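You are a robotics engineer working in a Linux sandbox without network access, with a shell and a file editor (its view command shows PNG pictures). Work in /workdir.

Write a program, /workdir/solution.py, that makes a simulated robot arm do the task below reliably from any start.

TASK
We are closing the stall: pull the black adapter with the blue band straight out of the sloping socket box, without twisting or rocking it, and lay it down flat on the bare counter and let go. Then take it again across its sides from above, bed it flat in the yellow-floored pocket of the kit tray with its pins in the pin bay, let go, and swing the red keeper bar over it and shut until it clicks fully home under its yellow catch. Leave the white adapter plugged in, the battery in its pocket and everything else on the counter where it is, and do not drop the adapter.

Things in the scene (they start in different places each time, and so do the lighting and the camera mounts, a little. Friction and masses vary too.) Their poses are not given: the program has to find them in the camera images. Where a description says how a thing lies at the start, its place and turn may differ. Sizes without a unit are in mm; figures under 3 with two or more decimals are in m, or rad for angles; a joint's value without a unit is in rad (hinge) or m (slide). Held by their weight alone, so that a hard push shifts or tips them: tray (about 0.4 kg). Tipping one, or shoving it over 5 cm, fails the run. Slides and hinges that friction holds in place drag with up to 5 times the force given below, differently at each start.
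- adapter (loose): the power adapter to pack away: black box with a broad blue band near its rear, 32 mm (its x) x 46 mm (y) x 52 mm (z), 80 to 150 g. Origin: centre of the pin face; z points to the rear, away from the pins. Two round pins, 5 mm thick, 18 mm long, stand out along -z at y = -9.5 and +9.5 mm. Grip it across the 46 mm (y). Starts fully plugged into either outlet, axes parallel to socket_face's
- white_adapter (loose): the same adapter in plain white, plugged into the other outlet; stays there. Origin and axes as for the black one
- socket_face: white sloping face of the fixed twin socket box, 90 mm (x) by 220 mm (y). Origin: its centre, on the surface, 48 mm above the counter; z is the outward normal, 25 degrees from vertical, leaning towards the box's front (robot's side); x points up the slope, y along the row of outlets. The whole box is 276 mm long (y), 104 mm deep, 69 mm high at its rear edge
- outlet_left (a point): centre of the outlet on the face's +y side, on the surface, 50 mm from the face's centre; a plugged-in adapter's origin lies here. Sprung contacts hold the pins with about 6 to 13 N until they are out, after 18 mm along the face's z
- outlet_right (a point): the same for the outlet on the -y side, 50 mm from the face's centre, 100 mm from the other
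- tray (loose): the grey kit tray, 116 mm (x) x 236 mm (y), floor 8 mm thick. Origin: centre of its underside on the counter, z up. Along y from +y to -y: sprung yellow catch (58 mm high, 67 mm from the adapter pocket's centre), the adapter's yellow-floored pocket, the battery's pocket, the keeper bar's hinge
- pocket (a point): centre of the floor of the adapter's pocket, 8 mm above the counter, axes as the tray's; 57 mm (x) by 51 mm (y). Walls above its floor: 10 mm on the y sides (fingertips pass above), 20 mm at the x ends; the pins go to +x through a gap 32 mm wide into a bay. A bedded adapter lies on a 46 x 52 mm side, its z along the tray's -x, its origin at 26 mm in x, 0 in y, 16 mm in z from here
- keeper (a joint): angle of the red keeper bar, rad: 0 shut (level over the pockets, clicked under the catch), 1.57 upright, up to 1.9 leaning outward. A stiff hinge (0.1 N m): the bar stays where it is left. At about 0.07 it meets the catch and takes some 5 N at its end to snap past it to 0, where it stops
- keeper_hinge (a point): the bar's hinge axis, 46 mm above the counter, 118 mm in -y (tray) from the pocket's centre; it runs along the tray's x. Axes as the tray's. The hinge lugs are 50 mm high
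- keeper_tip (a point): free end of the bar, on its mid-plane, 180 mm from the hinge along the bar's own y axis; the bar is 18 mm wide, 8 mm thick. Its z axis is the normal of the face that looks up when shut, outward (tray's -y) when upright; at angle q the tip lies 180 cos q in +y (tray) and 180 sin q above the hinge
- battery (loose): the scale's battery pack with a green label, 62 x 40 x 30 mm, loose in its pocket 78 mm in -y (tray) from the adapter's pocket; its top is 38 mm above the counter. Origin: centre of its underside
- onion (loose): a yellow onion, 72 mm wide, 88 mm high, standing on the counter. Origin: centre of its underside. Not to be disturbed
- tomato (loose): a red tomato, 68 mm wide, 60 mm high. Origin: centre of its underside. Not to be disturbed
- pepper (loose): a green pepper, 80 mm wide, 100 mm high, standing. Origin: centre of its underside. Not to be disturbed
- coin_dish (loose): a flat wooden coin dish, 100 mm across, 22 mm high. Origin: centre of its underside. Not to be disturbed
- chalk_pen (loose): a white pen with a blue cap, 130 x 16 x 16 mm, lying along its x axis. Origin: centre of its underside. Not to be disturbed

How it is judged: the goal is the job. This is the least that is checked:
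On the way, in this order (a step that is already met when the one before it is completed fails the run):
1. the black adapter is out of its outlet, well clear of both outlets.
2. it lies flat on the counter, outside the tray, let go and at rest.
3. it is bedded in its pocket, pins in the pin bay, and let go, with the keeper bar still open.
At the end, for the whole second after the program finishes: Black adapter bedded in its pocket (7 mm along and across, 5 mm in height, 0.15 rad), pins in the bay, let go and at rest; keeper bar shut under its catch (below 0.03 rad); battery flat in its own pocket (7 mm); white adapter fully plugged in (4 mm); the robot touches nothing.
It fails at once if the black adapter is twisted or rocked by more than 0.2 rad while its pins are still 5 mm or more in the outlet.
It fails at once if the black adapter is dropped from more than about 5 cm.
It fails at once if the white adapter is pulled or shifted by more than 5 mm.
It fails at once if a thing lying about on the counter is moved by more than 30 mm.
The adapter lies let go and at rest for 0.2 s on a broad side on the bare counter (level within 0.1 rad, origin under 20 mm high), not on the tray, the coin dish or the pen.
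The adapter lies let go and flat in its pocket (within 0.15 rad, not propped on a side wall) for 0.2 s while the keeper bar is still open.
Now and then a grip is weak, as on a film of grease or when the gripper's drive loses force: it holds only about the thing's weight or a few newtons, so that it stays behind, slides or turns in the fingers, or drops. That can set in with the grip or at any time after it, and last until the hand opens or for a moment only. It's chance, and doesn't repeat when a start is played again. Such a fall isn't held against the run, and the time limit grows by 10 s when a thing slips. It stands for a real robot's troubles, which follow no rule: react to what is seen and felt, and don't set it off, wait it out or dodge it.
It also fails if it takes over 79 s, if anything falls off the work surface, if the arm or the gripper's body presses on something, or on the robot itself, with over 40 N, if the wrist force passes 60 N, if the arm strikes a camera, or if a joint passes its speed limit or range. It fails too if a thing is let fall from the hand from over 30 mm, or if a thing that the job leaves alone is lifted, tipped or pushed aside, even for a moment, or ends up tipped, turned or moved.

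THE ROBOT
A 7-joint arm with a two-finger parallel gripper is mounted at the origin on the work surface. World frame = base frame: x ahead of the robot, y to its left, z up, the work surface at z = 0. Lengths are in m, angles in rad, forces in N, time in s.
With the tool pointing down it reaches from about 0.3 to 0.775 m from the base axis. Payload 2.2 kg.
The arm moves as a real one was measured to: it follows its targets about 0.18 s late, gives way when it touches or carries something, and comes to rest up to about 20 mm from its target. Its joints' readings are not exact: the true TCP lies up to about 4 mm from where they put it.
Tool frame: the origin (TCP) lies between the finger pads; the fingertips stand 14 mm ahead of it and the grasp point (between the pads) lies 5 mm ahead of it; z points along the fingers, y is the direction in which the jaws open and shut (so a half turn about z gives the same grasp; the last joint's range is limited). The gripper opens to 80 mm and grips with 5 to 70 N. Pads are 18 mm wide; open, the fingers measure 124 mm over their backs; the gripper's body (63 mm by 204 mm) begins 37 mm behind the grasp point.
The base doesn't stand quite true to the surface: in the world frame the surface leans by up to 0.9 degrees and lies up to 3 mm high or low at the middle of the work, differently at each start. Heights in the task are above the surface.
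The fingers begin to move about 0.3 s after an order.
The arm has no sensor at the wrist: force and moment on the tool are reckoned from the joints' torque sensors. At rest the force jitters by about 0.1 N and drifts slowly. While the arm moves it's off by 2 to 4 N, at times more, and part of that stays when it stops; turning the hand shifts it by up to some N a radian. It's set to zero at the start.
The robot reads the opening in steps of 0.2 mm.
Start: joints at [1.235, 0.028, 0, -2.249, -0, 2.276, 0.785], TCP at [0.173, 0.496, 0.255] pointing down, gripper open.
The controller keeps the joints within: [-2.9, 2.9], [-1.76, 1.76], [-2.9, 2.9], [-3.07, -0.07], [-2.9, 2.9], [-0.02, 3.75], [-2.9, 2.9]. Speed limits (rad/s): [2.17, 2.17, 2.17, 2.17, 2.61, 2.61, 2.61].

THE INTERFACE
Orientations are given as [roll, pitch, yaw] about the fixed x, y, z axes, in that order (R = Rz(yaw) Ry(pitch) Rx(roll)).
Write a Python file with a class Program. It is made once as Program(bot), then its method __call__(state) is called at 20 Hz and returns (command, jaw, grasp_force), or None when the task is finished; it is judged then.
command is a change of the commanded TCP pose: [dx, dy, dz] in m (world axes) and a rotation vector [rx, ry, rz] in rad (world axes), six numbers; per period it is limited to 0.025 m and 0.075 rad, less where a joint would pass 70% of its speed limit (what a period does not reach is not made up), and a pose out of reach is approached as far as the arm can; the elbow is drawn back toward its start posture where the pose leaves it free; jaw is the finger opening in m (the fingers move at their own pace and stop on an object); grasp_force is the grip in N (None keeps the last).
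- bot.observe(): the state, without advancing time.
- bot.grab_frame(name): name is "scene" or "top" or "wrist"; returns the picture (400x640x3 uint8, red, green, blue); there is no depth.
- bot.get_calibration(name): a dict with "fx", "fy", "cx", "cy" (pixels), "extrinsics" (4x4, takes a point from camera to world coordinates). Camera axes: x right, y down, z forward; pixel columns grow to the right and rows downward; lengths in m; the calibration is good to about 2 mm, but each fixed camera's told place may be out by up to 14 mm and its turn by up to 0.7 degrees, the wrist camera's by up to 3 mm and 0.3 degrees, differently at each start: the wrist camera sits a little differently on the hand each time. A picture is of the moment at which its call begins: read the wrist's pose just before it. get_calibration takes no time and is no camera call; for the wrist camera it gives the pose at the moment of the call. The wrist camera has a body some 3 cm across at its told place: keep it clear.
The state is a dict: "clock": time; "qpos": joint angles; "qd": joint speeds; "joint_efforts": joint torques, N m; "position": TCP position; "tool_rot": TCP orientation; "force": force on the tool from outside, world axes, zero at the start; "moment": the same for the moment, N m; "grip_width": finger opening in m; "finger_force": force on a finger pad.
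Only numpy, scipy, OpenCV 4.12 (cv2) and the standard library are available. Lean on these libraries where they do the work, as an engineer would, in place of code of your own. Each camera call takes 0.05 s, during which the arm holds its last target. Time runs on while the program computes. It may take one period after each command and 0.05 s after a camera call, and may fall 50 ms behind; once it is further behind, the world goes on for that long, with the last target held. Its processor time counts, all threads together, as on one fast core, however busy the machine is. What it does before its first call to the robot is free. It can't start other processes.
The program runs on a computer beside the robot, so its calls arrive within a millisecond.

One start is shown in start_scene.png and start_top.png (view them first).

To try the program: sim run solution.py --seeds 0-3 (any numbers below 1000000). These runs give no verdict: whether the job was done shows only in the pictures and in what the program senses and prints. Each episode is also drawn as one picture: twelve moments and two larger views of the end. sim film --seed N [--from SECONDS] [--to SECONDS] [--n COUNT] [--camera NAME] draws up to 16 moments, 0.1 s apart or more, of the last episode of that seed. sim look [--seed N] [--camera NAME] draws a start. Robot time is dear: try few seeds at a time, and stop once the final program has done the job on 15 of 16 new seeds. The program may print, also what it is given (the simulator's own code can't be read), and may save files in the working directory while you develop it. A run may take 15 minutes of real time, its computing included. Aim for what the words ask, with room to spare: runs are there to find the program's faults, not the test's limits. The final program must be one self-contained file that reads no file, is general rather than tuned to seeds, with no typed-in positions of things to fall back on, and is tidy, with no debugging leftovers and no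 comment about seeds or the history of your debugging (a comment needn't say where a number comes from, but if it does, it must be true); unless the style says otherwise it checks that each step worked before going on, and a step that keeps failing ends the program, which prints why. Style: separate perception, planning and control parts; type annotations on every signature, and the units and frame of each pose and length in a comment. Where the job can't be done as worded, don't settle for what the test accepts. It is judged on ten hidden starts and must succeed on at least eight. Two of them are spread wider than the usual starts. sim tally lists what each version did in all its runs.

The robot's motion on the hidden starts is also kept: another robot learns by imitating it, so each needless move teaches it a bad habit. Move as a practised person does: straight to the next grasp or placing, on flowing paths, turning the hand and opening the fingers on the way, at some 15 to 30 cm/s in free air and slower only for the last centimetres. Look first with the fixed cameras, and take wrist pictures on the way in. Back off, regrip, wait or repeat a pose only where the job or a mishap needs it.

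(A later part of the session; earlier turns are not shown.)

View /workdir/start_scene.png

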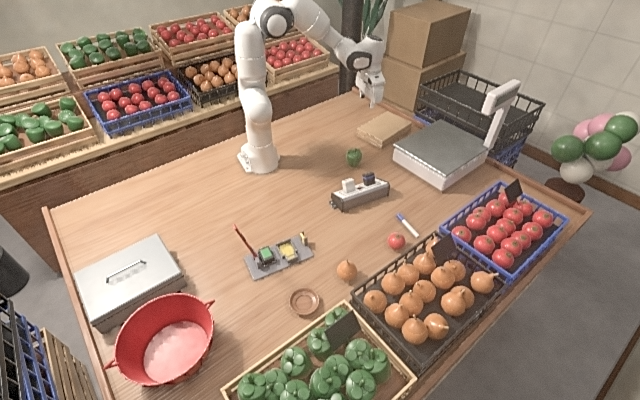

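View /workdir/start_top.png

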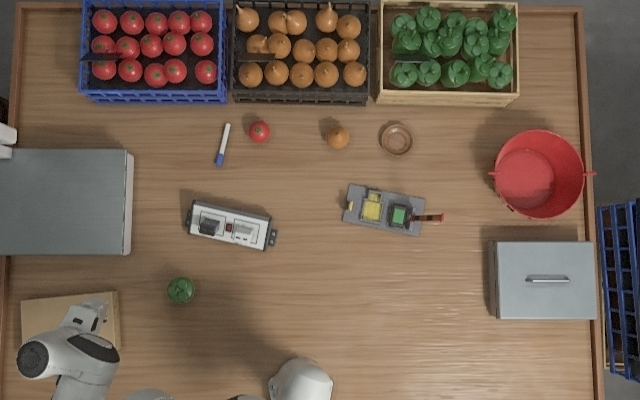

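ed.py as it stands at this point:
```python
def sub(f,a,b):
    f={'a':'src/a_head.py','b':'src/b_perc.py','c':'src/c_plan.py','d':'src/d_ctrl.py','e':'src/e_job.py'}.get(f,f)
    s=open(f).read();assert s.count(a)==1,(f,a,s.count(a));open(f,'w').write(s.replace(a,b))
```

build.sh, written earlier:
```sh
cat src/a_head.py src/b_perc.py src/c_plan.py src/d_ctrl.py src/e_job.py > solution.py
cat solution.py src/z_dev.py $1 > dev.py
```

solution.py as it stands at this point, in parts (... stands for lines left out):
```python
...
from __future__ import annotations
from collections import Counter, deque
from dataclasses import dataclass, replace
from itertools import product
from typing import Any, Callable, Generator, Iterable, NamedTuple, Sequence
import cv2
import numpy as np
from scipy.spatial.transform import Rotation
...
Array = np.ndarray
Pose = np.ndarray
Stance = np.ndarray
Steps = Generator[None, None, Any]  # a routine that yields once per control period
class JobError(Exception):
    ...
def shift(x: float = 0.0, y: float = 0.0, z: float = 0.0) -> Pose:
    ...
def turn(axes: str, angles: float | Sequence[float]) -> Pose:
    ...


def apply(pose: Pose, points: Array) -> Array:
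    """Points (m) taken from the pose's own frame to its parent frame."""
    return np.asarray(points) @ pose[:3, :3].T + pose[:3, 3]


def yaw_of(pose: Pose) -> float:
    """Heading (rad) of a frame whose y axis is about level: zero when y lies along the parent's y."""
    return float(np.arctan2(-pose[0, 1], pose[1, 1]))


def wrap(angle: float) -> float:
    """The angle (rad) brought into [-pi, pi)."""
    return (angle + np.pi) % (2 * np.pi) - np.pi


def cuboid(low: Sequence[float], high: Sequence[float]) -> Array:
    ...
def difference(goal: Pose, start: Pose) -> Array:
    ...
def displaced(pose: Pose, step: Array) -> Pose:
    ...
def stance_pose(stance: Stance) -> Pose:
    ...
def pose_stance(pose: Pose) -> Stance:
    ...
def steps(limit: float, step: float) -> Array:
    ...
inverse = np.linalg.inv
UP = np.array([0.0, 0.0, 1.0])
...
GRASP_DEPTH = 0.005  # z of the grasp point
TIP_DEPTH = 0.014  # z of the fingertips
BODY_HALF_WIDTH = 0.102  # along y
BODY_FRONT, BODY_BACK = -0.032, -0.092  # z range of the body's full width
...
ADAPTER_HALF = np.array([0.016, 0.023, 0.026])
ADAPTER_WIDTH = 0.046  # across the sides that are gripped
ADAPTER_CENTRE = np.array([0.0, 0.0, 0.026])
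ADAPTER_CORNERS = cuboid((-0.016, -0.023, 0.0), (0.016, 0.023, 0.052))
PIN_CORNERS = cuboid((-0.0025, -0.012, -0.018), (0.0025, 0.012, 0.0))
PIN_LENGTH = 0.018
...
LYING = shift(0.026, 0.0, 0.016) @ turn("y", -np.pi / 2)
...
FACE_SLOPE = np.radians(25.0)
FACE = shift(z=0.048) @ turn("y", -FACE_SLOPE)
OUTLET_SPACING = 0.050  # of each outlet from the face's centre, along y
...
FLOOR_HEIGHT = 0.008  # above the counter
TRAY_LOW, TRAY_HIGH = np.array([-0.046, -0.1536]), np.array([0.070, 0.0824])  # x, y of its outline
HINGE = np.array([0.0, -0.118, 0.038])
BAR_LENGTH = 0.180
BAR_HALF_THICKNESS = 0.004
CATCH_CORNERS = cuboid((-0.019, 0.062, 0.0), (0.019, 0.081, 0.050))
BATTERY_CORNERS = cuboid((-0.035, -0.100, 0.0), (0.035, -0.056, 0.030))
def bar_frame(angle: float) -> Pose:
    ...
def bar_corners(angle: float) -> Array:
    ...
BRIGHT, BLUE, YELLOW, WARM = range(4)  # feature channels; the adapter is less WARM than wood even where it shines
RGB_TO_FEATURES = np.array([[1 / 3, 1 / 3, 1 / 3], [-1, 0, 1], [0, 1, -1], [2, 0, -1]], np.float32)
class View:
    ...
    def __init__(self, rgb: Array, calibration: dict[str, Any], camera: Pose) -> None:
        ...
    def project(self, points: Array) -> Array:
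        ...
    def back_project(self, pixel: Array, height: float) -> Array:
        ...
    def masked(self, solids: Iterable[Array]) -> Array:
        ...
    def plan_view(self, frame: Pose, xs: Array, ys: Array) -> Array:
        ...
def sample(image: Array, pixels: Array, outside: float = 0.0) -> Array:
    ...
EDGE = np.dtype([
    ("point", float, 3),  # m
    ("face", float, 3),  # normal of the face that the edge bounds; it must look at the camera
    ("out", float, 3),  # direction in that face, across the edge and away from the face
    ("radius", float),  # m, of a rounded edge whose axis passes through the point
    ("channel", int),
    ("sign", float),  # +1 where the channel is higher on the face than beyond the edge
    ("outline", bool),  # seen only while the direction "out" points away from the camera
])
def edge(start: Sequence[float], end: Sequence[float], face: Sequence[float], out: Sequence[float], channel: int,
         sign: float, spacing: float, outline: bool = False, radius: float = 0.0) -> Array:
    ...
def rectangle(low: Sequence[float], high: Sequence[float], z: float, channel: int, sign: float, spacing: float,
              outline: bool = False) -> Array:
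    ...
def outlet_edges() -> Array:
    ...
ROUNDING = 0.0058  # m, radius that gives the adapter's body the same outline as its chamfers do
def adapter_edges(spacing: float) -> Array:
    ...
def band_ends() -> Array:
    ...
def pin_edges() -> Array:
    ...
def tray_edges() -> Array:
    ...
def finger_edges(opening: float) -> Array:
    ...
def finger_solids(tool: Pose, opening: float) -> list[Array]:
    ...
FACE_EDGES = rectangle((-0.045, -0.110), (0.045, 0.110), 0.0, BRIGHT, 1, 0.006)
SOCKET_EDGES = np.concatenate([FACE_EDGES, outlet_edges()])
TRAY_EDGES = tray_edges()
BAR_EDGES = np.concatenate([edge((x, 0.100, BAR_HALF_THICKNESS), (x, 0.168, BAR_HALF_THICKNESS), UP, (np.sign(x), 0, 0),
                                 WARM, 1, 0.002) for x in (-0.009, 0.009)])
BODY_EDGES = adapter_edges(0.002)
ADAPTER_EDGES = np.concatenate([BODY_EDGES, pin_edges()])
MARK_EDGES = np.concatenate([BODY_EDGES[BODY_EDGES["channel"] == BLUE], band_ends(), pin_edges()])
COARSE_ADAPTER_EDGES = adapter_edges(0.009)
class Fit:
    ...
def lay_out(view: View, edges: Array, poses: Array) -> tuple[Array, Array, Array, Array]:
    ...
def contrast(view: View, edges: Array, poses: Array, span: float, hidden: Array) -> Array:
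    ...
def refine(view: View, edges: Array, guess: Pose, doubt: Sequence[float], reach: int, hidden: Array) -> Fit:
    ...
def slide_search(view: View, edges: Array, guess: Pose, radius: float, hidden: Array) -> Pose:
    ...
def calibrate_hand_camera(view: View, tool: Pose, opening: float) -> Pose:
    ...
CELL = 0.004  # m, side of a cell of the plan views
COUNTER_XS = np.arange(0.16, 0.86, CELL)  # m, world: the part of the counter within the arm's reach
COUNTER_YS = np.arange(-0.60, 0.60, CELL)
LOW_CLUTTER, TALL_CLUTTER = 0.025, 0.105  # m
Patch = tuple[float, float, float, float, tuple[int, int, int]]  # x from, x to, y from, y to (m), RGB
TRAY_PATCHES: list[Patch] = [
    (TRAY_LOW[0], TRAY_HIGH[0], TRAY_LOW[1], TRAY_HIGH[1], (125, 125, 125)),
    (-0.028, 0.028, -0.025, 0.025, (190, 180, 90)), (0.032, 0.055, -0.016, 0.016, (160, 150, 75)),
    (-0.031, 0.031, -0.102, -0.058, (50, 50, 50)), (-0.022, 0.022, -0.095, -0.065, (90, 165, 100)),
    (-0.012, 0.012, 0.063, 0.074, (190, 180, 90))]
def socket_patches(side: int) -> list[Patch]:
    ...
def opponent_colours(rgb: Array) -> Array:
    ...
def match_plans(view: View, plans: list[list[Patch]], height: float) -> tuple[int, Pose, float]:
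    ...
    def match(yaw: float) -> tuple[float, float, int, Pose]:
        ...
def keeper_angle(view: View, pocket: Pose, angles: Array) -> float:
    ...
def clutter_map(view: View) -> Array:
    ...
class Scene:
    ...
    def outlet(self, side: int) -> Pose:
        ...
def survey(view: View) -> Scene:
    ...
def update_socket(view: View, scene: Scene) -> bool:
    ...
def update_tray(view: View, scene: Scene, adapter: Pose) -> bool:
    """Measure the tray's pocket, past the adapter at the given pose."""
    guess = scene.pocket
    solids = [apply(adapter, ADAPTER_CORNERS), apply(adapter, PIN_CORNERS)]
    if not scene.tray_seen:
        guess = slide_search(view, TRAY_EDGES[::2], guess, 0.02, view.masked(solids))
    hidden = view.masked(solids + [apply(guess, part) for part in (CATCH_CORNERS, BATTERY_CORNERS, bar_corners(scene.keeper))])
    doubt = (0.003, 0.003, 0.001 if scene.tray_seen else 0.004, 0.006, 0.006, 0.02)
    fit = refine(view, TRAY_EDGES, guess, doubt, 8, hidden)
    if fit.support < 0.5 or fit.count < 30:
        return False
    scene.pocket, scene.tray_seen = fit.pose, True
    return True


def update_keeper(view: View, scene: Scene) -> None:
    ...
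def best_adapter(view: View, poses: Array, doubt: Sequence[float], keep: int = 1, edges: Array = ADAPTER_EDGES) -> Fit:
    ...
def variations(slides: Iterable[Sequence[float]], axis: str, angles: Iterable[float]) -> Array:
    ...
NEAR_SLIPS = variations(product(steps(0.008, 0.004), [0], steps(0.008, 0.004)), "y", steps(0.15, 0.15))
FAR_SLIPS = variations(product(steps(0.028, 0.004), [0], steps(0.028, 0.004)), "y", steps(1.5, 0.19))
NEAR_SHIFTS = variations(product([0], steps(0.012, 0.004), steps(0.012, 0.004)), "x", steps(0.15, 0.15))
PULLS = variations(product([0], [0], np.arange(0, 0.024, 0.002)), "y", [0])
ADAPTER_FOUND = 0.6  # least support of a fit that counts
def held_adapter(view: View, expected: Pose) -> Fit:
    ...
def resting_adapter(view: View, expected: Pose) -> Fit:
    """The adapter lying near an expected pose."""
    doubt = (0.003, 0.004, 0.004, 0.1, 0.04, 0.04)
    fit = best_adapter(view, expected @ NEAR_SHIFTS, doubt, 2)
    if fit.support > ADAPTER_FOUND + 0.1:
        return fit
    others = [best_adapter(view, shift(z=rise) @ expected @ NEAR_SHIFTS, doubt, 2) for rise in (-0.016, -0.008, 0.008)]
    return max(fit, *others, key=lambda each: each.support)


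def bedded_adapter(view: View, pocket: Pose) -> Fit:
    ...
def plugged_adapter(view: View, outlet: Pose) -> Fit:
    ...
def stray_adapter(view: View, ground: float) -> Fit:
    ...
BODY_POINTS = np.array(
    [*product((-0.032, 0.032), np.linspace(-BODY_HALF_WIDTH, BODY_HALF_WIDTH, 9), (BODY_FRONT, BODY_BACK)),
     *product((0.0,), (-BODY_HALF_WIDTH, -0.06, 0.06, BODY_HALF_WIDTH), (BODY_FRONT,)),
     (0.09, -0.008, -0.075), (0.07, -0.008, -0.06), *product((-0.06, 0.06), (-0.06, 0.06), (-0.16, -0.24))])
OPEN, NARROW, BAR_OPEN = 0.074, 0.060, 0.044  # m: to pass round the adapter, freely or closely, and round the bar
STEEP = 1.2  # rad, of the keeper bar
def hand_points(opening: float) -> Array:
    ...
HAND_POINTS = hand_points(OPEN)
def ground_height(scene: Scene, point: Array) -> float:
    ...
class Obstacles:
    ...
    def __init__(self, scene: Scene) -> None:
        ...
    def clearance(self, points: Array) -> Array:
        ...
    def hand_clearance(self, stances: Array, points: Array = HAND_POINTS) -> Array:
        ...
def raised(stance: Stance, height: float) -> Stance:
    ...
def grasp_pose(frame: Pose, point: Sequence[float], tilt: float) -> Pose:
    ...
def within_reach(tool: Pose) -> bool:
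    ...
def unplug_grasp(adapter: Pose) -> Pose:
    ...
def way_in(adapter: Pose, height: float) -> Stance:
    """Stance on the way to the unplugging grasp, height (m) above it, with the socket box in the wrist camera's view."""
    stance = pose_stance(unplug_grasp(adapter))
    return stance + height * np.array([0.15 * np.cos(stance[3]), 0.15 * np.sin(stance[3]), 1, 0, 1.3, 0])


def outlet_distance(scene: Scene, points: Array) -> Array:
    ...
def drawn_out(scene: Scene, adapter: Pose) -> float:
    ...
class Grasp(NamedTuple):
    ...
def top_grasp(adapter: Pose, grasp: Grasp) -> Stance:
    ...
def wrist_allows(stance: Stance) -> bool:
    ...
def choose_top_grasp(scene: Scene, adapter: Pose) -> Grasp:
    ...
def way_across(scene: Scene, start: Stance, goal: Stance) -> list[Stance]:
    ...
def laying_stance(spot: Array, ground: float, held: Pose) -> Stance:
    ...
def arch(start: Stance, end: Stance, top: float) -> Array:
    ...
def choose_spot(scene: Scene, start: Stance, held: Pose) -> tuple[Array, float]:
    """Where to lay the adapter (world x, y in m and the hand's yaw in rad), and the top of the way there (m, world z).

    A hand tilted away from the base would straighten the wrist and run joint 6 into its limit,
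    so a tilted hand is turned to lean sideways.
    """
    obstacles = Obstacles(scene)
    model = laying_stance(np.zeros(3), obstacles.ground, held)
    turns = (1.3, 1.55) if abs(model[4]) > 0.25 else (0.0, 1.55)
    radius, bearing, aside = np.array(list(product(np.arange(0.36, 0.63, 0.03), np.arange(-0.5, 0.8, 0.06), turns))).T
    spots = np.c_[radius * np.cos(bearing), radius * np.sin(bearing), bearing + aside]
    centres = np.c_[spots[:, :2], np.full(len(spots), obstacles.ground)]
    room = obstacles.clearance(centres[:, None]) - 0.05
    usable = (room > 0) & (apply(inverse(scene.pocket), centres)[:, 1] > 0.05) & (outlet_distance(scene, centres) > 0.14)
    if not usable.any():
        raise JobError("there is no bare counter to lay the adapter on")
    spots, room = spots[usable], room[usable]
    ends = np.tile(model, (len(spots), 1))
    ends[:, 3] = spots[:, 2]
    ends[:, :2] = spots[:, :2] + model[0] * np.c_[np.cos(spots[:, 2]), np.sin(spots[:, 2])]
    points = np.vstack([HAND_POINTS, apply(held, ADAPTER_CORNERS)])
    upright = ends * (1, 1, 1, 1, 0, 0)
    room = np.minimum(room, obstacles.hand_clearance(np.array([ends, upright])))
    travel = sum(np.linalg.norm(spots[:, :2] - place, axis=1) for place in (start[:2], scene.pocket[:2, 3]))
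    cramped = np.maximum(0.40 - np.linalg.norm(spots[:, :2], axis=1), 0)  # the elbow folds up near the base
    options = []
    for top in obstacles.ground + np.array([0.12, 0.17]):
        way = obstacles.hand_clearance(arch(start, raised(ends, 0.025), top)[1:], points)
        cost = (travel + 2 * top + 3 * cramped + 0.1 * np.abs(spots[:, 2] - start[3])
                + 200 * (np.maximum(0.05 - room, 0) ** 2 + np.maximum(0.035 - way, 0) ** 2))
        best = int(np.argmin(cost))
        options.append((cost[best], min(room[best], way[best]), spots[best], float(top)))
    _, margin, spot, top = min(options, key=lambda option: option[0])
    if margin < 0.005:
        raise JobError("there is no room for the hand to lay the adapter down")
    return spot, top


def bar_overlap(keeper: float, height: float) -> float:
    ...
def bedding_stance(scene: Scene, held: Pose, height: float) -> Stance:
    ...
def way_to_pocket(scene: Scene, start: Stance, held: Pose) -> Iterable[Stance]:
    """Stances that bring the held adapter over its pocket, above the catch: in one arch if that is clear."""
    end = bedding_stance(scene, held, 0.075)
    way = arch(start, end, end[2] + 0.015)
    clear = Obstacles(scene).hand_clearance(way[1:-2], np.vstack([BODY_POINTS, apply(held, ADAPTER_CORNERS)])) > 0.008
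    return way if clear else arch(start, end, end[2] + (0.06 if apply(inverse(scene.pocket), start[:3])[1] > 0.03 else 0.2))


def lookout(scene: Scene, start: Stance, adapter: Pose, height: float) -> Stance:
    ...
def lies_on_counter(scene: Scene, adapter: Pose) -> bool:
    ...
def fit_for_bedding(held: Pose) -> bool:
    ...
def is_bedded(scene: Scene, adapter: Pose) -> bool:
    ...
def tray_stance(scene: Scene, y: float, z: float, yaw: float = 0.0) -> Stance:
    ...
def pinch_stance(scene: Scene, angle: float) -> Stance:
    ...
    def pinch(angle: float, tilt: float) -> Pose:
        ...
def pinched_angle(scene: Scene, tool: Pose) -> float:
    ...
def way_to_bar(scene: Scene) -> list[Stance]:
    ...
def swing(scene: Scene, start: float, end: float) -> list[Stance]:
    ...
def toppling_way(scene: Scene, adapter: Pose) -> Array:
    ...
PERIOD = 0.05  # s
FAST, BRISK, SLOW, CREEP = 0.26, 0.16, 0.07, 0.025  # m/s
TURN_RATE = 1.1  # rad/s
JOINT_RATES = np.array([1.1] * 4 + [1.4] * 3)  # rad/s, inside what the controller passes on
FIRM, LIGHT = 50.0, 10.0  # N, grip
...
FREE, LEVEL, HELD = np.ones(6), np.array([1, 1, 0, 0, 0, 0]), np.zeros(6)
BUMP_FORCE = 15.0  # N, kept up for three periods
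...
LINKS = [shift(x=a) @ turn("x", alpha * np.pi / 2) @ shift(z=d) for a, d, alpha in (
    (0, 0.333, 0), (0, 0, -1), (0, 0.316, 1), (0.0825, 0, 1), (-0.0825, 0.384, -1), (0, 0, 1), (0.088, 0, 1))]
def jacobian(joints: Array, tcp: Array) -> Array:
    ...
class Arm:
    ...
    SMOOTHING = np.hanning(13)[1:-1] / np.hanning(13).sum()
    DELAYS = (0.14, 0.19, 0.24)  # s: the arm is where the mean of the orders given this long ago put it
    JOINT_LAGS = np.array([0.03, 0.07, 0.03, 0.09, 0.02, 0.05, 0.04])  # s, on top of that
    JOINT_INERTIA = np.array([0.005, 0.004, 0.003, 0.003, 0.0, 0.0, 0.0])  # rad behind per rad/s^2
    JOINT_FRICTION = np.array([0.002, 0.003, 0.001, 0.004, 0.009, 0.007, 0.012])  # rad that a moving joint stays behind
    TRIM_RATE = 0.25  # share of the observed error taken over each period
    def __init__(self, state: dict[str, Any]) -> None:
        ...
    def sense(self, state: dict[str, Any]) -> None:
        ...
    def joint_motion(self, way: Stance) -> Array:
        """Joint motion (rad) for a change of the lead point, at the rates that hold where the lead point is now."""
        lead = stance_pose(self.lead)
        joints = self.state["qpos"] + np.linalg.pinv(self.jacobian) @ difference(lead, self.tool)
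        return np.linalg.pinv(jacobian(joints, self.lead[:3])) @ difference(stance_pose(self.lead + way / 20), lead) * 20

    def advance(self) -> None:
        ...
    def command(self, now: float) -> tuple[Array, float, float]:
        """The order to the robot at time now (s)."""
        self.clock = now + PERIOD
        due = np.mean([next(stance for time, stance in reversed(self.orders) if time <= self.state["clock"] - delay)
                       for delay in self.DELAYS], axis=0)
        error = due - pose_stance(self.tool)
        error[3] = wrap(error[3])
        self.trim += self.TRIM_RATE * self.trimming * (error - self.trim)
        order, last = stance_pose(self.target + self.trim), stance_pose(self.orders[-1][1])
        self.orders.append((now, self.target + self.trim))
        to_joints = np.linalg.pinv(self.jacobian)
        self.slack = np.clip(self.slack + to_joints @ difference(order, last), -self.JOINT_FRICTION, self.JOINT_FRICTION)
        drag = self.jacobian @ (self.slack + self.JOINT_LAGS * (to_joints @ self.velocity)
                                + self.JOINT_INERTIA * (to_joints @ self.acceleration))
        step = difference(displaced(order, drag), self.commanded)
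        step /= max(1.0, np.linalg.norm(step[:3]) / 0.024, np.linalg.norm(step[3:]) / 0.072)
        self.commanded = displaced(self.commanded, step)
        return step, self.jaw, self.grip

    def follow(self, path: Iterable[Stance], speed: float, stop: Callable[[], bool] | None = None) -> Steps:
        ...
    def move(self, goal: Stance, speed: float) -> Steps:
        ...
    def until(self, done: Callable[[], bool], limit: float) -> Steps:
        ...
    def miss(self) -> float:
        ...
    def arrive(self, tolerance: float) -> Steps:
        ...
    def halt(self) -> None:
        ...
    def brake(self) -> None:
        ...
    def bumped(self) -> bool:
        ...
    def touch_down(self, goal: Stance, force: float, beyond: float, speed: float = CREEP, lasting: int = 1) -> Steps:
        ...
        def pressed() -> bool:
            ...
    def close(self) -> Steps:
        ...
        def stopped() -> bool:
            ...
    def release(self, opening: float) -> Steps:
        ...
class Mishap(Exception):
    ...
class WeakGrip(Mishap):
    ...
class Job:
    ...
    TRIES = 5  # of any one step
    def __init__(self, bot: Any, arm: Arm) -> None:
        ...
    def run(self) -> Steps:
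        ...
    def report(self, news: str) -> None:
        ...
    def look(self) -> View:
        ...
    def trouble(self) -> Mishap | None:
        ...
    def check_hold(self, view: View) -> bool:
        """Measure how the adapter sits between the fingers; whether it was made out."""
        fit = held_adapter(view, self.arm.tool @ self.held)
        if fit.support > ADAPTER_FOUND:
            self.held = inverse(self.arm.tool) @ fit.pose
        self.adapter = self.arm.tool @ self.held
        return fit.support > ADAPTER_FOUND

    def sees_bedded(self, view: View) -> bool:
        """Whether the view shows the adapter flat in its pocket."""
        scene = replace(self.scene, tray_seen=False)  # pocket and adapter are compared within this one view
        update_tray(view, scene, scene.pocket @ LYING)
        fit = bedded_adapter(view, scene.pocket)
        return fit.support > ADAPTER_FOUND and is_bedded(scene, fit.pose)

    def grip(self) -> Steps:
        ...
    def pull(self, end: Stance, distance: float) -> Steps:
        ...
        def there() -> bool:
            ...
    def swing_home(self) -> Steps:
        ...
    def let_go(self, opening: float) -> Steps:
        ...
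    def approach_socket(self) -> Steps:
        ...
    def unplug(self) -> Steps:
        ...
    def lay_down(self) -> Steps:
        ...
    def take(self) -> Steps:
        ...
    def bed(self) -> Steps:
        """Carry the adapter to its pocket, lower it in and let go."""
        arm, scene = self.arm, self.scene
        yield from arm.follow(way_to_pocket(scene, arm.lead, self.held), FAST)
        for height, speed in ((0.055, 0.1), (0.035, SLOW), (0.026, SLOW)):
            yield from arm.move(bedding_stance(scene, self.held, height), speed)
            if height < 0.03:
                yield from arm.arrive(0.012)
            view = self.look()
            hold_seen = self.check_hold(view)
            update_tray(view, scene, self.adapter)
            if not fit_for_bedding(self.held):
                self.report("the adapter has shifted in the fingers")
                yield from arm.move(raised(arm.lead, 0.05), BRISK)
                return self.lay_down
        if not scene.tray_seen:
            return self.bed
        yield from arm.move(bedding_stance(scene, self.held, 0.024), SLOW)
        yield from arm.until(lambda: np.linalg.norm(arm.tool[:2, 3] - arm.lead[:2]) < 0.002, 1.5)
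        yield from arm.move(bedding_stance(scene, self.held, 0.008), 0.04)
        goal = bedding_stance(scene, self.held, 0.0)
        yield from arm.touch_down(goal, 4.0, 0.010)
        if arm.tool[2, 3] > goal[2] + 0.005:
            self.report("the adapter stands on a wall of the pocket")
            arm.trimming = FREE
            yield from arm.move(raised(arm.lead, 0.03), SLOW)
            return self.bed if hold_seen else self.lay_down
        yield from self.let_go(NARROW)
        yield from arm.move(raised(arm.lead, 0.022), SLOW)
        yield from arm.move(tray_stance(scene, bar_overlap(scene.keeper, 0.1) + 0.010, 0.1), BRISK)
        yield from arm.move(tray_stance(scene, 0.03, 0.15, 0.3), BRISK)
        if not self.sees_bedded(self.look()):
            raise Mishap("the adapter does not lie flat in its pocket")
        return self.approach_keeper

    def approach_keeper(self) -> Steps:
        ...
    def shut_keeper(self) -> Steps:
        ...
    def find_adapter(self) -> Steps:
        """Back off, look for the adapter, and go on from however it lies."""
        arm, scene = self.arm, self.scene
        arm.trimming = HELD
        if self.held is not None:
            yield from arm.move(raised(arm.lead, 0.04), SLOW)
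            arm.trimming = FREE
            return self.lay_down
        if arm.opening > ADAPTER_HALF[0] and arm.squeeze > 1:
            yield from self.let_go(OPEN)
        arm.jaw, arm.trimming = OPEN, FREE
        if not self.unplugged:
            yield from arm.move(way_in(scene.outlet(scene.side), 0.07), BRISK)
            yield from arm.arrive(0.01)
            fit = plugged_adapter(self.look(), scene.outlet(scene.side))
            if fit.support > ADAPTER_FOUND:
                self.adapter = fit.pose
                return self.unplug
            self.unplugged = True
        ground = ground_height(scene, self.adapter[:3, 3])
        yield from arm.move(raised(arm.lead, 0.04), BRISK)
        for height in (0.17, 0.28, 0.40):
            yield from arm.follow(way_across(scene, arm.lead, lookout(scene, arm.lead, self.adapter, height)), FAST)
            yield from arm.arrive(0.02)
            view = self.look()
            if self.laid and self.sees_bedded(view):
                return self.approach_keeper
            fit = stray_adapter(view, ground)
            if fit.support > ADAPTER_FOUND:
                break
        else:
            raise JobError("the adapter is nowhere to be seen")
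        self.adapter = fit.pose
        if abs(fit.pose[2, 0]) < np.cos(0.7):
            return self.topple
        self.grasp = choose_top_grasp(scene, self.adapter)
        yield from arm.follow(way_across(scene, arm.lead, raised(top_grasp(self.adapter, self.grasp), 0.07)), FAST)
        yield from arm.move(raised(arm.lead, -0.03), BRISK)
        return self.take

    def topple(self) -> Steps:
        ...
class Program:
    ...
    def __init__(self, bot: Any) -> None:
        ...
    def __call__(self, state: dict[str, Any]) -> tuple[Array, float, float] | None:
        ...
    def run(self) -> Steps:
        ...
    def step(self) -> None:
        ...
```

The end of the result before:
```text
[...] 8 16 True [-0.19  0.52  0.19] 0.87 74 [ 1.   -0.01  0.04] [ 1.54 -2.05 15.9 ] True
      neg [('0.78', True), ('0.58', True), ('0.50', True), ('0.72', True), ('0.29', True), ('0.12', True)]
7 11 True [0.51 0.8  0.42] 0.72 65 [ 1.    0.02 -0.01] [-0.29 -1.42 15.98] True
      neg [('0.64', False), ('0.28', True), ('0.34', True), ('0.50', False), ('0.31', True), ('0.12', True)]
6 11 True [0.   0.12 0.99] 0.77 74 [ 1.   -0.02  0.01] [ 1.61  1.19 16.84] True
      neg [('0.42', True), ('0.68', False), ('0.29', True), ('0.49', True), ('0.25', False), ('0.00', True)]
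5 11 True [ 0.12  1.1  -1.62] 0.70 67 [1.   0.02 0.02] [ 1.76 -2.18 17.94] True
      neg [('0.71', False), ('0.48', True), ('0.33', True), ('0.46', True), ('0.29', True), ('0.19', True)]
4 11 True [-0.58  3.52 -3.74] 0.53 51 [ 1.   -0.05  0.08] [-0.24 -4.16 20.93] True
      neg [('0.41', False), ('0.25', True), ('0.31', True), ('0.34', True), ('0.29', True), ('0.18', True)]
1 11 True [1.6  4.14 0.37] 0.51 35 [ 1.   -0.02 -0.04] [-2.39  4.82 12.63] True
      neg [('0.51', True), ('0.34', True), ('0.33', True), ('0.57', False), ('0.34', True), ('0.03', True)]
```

```bash
cd /workdir; python3 - <<'E'
from ed import sub
sub('e','''    def sees_bedded(self, view: View) -> bool:
        """Whether the view shows the adapter flat in its pocket."""''','''    def sees_bedded(self, view: View, support: float) -> bool:
        """Whether the view shows the adapter flat in its pocket, in a fit with at least this support."""''')
sub('e',"return fit.support > ADAPTER_FOUND and is_bedded","return fit.support > support and is_bedded")
sub('e',"if not self.sees_bedded(self.look()):","if not self.sees_bedded(self.look(), 0.55):  # the floor has been felt, so less is asked of the picture")
sub('e',"self.sees_bedded(view):","self.sees_bedded(view, 0.78):")
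sub('a','''def yaw_of(pose: Pose) -> float:
    """Heading (rad) of a frame whose y axis is about level: zero when y lies along the parent's y."""
    return float(np.arctan2(-pose[0, 1], pose[1, 1]))


''','')
open('dv.py','a').write("\ndef yaw_of(p): return float(np.arctan2(-p[0,1],p[1,1]))\n")
sub('b','''    hidden = view.masked(solids + [apply(guess, part) for part in (CATCH_CORNERS, BATTERY_CORNERS, bar_corners(scene.keeper))])
''','''    parts = (CATCH_CORNERS, BATTERY_CORNERS, bar_corners(scene.keeper))
    hidden = view.masked(solids + [apply(guess, part) for part in parts])
''')
sub('b','''    others = [best_adapter(view, shift(z=rise) @ expected @ NEAR_SHIFTS, doubt, 2) for rise in (-0.016, -0.008, 0.008)]
''','''    others = [best_adapter(view, shift(z=z) @ expected @ NEAR_SHIFTS, doubt, 2) for z in (-0.016, -0.008, 0.008)]
''')
sub('c','"""Stance on the way to the unplugging grasp, height (m) above it, with the socket box in the wrist camera\'s view."""','"""Stance on the way to the unplugging grasp, height (m) above it, the socket box in the wrist camera\'s view."""')
sub('c','''    """Where to lay the adapter (world x, y in m and the hand's yaw in rad), and the top of the way there (m, world z).''','''    """Where to lay the adapter (world x, y in m, the hand's yaw in rad), and the top of the way there (m, world z).''')
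sub('c','''    clear = Obstacles(scene).hand_clearance(way[1:-2], np.vstack([BODY_POINTS, apply(held, ADAPTER_CORNERS)])) > 0.008
    return way if clear else arch(start, end, end[2] + (0.06 if apply(inverse(scene.pocket), start[:3])[1] > 0.03 else 0.2))
''','''    if Obstacles(scene).hand_clearance(way[1:-2], np.vstack([BODY_POINTS, apply(held, ADAPTER_CORNERS)])) > 0.008:
        return way
    past_bar = apply(inverse(scene.pocket), start[:3])[1] < 0.03
    return arch(start, end, end[2] + (0.2 if past_bar else 0.06))
''')
sub('c',"above the catch: in one arch if that is clear.","above the catch: in a low arch if that is clear.")
sub('d','''        return np.linalg.pinv(jacobian(joints, self.lead[:3])) @ difference(stance_pose(self.lead + way / 20), lead) * 20
''','''        twist = 20 * difference(stance_pose(self.lead + way / 20), lead)
        return np.linalg.pinv(jacobian(joints, self.lead[:3])) @ twist
''')
sub('d','''        self.slack = np.clip(self.slack + to_joints @ difference(order, last), -self.JOINT_FRICTION, self.JOINT_FRICTION)
''','''        self.slack = (self.slack + to_joints @ difference(order, last)).clip(-self.JOINT_FRICTION, self.JOINT_FRICTION)
''')
E
sh build.sh; awk 'length>120{print FILENAME":"FNR": "length}' src/[a-e]*.py; cat src/e_job.py; wc -l solution.py
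```

```text
src/b_perc.py:117: 121
src/c_plan.py:195: 121
# ======================================================================================
# The job
# ======================================================================================

class Mishap(Exception):
    """The adapter is not where it should be; the message says what was noticed."""


class WeakGrip(Mishap):
    """The grip has proved weak while the adapter still rests where it was taken."""


class Job:
    """The steps of the job. Each checks its result and returns the step to do next."""

    TRIES = 5  # of any one step

    def __init__(self, bot: Any, arm: Arm) -> None:
        self.bot, self.arm = bot, arm
        calibration = bot.get_calibration("top")
        self.mount = inverse(arm.tool) @ bot.get_calibration("wrist")["extrinsics"]  # wrist camera in the tool frame
        view = self.look()
        view.hidden[:] = 0
        self.mount = calibrate_hand_camera(view, arm.tool, arm.opening)
        self.scene = survey(View(bot.grab_frame("top"), calibration, np.asarray(calibration["extrinsics"])))
        self.adapter = self.scene.outlet(self.scene.side)  # where it was last known to be
        self.held: Pose | None = None  # the adapter in the tool frame while it is gripped
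        self.gripped_at = np.zeros(3)  # m, world: the TCP when the fingers last closed on it
        self.grasp = Grasp()  # how to take it from above
        self.unplugged = False
        self.laid = False  # whether it has lain flat and free on the counter

    def run(self) -> Steps:
        """Do the whole job."""
        tries: Counter[str] = Counter()
        step = self.approach_socket
        while step is not None:
            tries[step.__name__] += 1
            if tries[step.__name__] > self.TRIES:
                raise JobError(f"the step '{step.__name__}' keeps failing")
            try:
                step = yield from step()
            except WeakGrip as mishap:
                self.report(str(mishap))
                self.arm.halt()
                yield from self.let_go(self.grasp.opening)
                step = self.take if self.unplugged else self.unplug
            except Mishap as mishap:
                self.report(str(mishap))
                step = self.find_adapter

    # ---- Looking and feeling ----

    def report(self, news: str) -> None:
        """Say what has gone wrong, and when."""
        print(f"{self.arm.clock:.1f} s: {news}")

    def look(self) -> View:
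        """A wrist picture, the fingers masked."""
        self.arm.sense(self.bot.observe())
        view = View(self.bot.grab_frame("wrist"), self.bot.get_calibration("wrist"), self.arm.tool @ self.mount)
        view.hidden = view.masked(finger_solids(self.arm.tool, self.arm.opening))
        return view

    def trouble(self) -> Mishap | None:
        """The watch kept in every period: is the adapter still between the fingers, and the way free?"""
        if self.held is not None:
            self.adapter = self.arm.tool @ self.held
            if self.arm.opening < ADAPTER_WIDTH - 0.005:
                self.held = None
                self.arm.brake()
                return Mishap("the fingers have lost the adapter")
            if self.arm.squeeze < FIRM / 3 and np.linalg.norm(self.arm.tool[:3, 3] - self.gripped_at) < 0.003:
                return WeakGrip("the grip has lost its force")
        if self.arm.bumped():
            self.arm.halt()
            return Mishap("the hand has run into something")
        return None

    def check_hold(self, view: View) -> bool:
        """Measure how the adapter sits between the fingers; whether it was made out."""
        fit = held_adapter(view, self.arm.tool @ self.held)
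        if fit.support > ADAPTER_FOUND:
            self.held = inverse(self.arm.tool) @ fit.pose
        self.adapter = self.arm.tool @ self.held
        return fit.support > ADAPTER_FOUND

    def sees_bedded(self, view: View, support: float) -> bool:
        """Whether the view shows the adapter flat in its pocket, in a fit with at least this support."""
        scene = replace(self.scene, tray_seen=False)  # pocket and adapter are compared within this one view
        update_tray(view, scene, scene.pocket @ LYING)
        fit = bedded_adapter(view, scene.pocket)
        return fit.support > support and is_bedded(scene, fit.pose)

    def grip(self) -> Steps:
        """Close on the adapter as the hand gets there; the pads centre it and set it square."""
        if not (yield from self.arm.arrive(0.007)):
            raise Mishap("the hand did not get to the adapter")
        yield from self.arm.close()
        self.gripped_at = self.arm.tool[:3, 3]
        centre = inverse(self.arm.tool) @ self.adapter @ shift(*ADAPTER_CENTRE)
        square = Rotation.align_vectors([[0, np.sign(centre[1, 1]), 0]], [centre[:3, 1]])[0].as_rotvec()
        self.held = displaced(centre, np.r_[0, -centre[1, 3], 0, square]) @ shift(*-ADAPTER_CENTRE)

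    def pull(self, end: Stance, distance: float) -> Steps:
        """Pull towards end until the hand has come distance (m) from where it gripped."""
        def there() -> bool:
            return bool(np.linalg.norm(self.arm.tool[:3, 3] - self.gripped_at) > distance)

        if not ((yield from self.arm.follow([end], 0.05, there)) or (yield from self.arm.until(there, 1.0))):
            raise JobError("the adapter is stuck in its outlet")

    def swing_home(self) -> Steps:
        """Take the pinched bar round to its catch and press until it is hard on its stop."""
        arm, scene = self.arm, self.scene
        yield from arm.follow(swing(scene, scene.keeper, STEEP), 0.13)
        yield from arm.follow(swing(scene, min(scene.keeper, STEEP), 0.1), BRISK)
        yield from arm.touch_down(pinch_stance(scene, 0.0), 15.0, 0.05, speed=0.05, lasting=2)

    def let_go(self, opening: float) -> Steps:
        """Open the fingers to opening (m)."""
        self.held = None
        yield from self.arm.release(opening)

    # ---- The steps ----

    def approach_socket(self) -> Steps:
        """Come down over the plugged adapter, measuring the socket box on the way."""
        arm, scene = self.arm, self.scene
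        yield from arm.move(way_in(self.adapter, 0.14), FAST)
        for height in (0.085, 0.05):
            yield from arm.move(way_in(self.adapter, height), BRISK)
            update_socket(self.look(), scene)
            self.adapter = scene.outlet(scene.side)
        return self.unplug if scene.socket_seen else self.approach_socket

    def unplug(self) -> Steps:
        """Grip the adapter and pull it straight out along its pins."""
        arm, scene = self.arm, self.scene
        yield from arm.move(way_in(self.adapter, 0.02), BRISK)
        yield from arm.move(way_in(self.adapter, 0.01), SLOW)
        view = self.look()
        update_socket(view, scene)
        fit = plugged_adapter(view, scene.outlet(scene.side))
        if fit.support < ADAPTER_FOUND:
            raise Mishap("the black adapter is not in its outlet")
        self.adapter = scene.outlet(scene.side) @ shift(z=max(0.0, drawn_out(scene, fit.pose)))
        yield from arm.move(way_in(self.adapter, 0.0), SLOW)
        yield from self.grip()
        end = arm.lead + np.r_[0.06 * scene.face[:3, 2], 0, 0, 0]
        yield from self.pull(end, 0.008)
        fit = plugged_adapter(self.look(), scene.outlet(scene.side))
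        if fit.support > ADAPTER_FOUND and drawn_out(scene, self.adapter) - drawn_out(scene, fit.pose) > 0.005:
            raise WeakGrip("the adapter slips through the fingers and stays plugged in")
        yield from self.pull(end, 0.030)
        self.check_hold(self.look())
        yield from arm.move(end, SLOW)
        if not (yield from arm.until(lambda: drawn_out(scene, self.adapter) > PIN_LENGTH + 0.003, 1.0)):
            raise JobError("the pins do not come clear of the outlet")
        arm.trimming, self.unplugged = FREE, True
        return self.lay_down

    def lay_down(self) -> Steps:
        """Lay the held adapter flat on bare counter, let go, and swing the hand upright above it."""
        arm, scene = self.arm, self.scene
        spot, top = choose_spot(scene, arm.lead, self.held)
        ground = ground_height(scene, np.r_[spot[:2], 0.0])
        yield from arm.follow(arch(arm.lead, raised(laying_stance(spot, ground, self.held), 0.035), top), FAST)
        self.check_hold(self.look())
        goal = laying_stance(spot, ground, self.held)
        yield from arm.move(raised(goal, 0.010), SLOW)
        if not (yield from arm.touch_down(goal, 4.0, 0.03)):
            raise JobError("the counter cannot be felt")
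        yield from self.let_go(OPEN)
        ground = apply(self.adapter, ADAPTER_CORNERS)[:, 2].min()
        heading = np.arctan2(-self.adapter[1, 2], -self.adapter[0, 2])
        self.adapter = shift(*apply(self.adapter, ADAPTER_CENTRE)[:2], ground) @ turn("z", heading) @ LYING
        self.grasp = choose_top_grasp(scene, self.adapter)
        above = raised(top_grasp(self.adapter, self.grasp), 0.04)
        if abs(above[3] - arm.lead[3]) > 0.3:
            yield from arm.move(raised(arm.lead, 0.07), BRISK)
            yield from arm.follow(way_across(scene, arm.lead, raised(above, 0.04)), FAST)
        else:
            yield from arm.follow([raised(arm.lead + 0.3 * (above - arm.lead), 0.012), above], BRISK)
        return self.take

    def take(self) -> Steps:
        """Take the lying adapter across its sides from above."""
        arm, scene = self.arm, self.scene
        arm.jaw = self.grasp.opening
        yield from arm.move(raised(top_grasp(self.adapter, self.grasp), 0.02), SLOW)
        fit = resting_adapter(self.look(), self.adapter)
        if fit.support < ADAPTER_FOUND - 0.1:
            raise Mishap("the adapter is not lying where it was left")
        self.adapter = fit.pose
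        self.laid |= lies_on_counter(scene, fit.pose)
        yield from arm.move(top_grasp(self.adapter, self.grasp), SLOW)
        yield from self.grip()
        arm.trimming = FREE
        yield from arm.move(raised(arm.lead, 0.025), BRISK)
        square = arm.opening < ADAPTER_WIDTH + 0.0015
        return self.bed if self.laid and square and fit_for_bedding(self.held) else self.lay_down

    def bed(self) -> Steps:
        """Carry the adapter to its pocket, lower it in and let go."""
        arm, scene = self.arm, self.scene
        yield from arm.follow(way_to_pocket(scene, arm.lead, self.held), FAST)
        for height, speed in ((0.055, 0.1), (0.035, SLOW), (0.026, SLOW)):
            yield from arm.move(bedding_stance(scene, self.held, height), speed)
            if height < 0.03:
                yield from arm.arrive(0.012)
            view = self.look()
            hold_seen = self.check_hold(view)
            update_tray(view, scene, self.adapter)
            if not fit_for_bedding(self.held):
                self.report("the adapter has shifted in the fingers")
                yield from arm.move(raised(arm.lead, 0.05), BRISK)
                return self.lay_down
        if not scene.tray_seen:
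            return self.bed
        yield from arm.move(bedding_stance(scene, self.held, 0.024), SLOW)
        yield from arm.until(lambda: np.linalg.norm(arm.tool[:2, 3] - arm.lead[:2]) < 0.002, 1.5)
        yield from arm.move(bedding_stance(scene, self.held, 0.008), 0.04)
        goal = bedding_stance(scene, self.held, 0.0)
        yield from arm.touch_down(goal, 4.0, 0.010)
        if arm.tool[2, 3] > goal[2] + 0.005:
            self.report("the adapter stands on a wall of the pocket")
            arm.trimming = FREE
            yield from arm.move(raised(arm.lead, 0.03), SLOW)
            return self.bed if hold_seen else self.lay_down
        yield from self.let_go(NARROW)
        yield from arm.move(raised(arm.lead, 0.022), SLOW)
        yield from arm.move(tray_stance(scene, bar_overlap(scene.keeper, 0.1) + 0.010, 0.1), BRISK)
        yield from arm.move(tray_stance(scene, 0.03, 0.15, 0.3), BRISK)
        if not self.sees_bedded(self.look(), 0.55):  # the floor has been felt, so less is asked of the picture
            raise Mishap("the adapter does not lie flat in its pocket")
        return self.approach_keeper

    def approach_keeper(self) -> Steps:
        """Bring the open fingers up to the tip of the bar."""
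        self.arm.jaw = BAR_OPEN
        yield from self.arm.follow(way_to_bar(self.scene), FAST)
        return self.shut_keeper

    def shut_keeper(self) -> Steps:
        """Pinch the bar, swing it over, press it past its catch, let go and look."""
        arm, scene = self.arm, self.scene
        pinch = pinch_stance(scene, scene.keeper)
        yield from arm.move(raised(pinch, 0.012), BRISK)
        yield from arm.move(pinch, SLOW)
        yield from arm.arrive(0.012)
        yield from arm.close()
        arm.trimming = LEVEL
        for _ in self.swing_home():
            if arm.opening < 0.012:
                self.report("the fingers have lost the keeper bar")
                arm.halt()
                break
            arm.grip = LIGHT if 0.25 < pinched_angle(scene, arm.tool) < STEEP + 0.1 else FIRM
            yield
        arm.grip = FIRM
        yield from arm.release(BAR_OPEN)
        yield from arm.move(raised(arm.lead, 0.07), BRISK)
        yield from arm.arrive(0.02)
        view = self.look()
        scene.keeper, scene.tray_seen = pinched_angle(scene, shift(z=-0.06) @ arm.tool), False
        update_tray(view, scene, scene.pocket @ LYING)
        update_keeper(view, scene)
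        if scene.keeper < 0.03:
            return None
        self.report("the keeper bar is not home")
        return self.shut_keeper

    # ---- Steps after a mishap ----

    def find_adapter(self) -> Steps:
        """Back off, look for the adapter, and go on from however it lies."""
        arm, scene = self.arm, self.scene
        arm.trimming = HELD
        if self.held is not None:
            yield from arm.move(raised(arm.lead, 0.04), SLOW)
            arm.trimming = FREE
            return self.lay_down
        if arm.opening > ADAPTER_HALF[0] and arm.squeeze > 1:
            yield from self.let_go(OPEN)
        arm.jaw, arm.trimming = OPEN, FREE
        if not self.unplugged:
            yield from arm.move(way_in(scene.outlet(scene.side), 0.07), BRISK)
            yield from arm.arrive(0.01)
            fit = plugged_adapter(self.look(), scene.outlet(scene.side))
            if fit.support > ADAPTER_FOUND:
                self.adapter = fit.pose
                return self.unplug
            self.unplugged = True
        ground = ground_height(scene, self.adapter[:3, 3])
        yield from arm.move(raised(arm.lead, 0.04), BRISK)
        for height in (0.17, 0.28, 0.40):
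            yield from arm.follow(way_across(scene, arm.lead, lookout(scene, arm.lead, self.adapter, height)), FAST)
            yield from arm.arrive(0.02)
            view = self.look()
            if self.laid and self.sees_bedded(view, 0.78):
                return self.approach_keeper
            fit = stray_adapter(view, ground)
            if fit.support > ADAPTER_FOUND:
                break
        else:
            raise JobError("the adapter is nowhere to be seen")
        self.adapter = fit.pose
        if abs(fit.pose[2, 0]) < np.cos(0.7):
            return self.topple
        self.grasp = choose_top_grasp(scene, self.adapter)
        yield from arm.follow(way_across(scene, arm.lead, raised(top_grasp(self.adapter, self.grasp), 0.07)), FAST)
        yield from arm.move(raised(arm.lead, -0.03), BRISK)
        return self.take

    def topple(self) -> Steps:
        """Tip an adapter that has come to rest on its rear or a narrow side over onto a broad side."""
        arm = self.arm
        way = toppling_way(self.scene, self.adapter)
        arm.jaw = 0.0
        yield from arm.follow(way_across(self.scene, arm.lead, raised(way[0], 0.06)), FAST)
        yield from arm.move(way[0], SLOW)
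        yield from arm.arrive(0.004)
        yield from arm.follow(way[1:], 0.05)
        yield from arm.arrive(0.005)
        return self.find_adapter


class Program:
    """Runs the job, one control period per call."""

    def __init__(self, bot: Any) -> None:
        self.bot = bot
        self.arm = Arm(bot.observe())
        self.script = self.run()

    def __call__(self, state: dict[str, Any]) -> tuple[Array, float, float] | None:
        self.arm.sense(state)
        try:
            self.step()
            if self.bot.observe()["clock"] > self.arm.clock - PERIOD / 2:  # a picture took a period: make it up
                self.step()
        except StopIteration:
            print("Done: the adapter is packed and the keeper bar is shut.")
            return None
        except JobError as error:
            print(f"Stopped: {error}.")
            return None
        return self.arm.command(self.bot.observe()["clock"])

    def run(self) -> Steps:
        """Survey the counter, then do the job, interrupting it when there is trouble."""
        job = Job(self.bot, self.arm)
        routine = job.run()
        for _ in routine:
            yield
            while mishap := job.trouble():
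                routine.throw(mishap)
                yield

    def step(self) -> None:
        """Advance the job and the motion by one period."""
        next(self.script)
        self.arm.advance()
1533 solution.py
```

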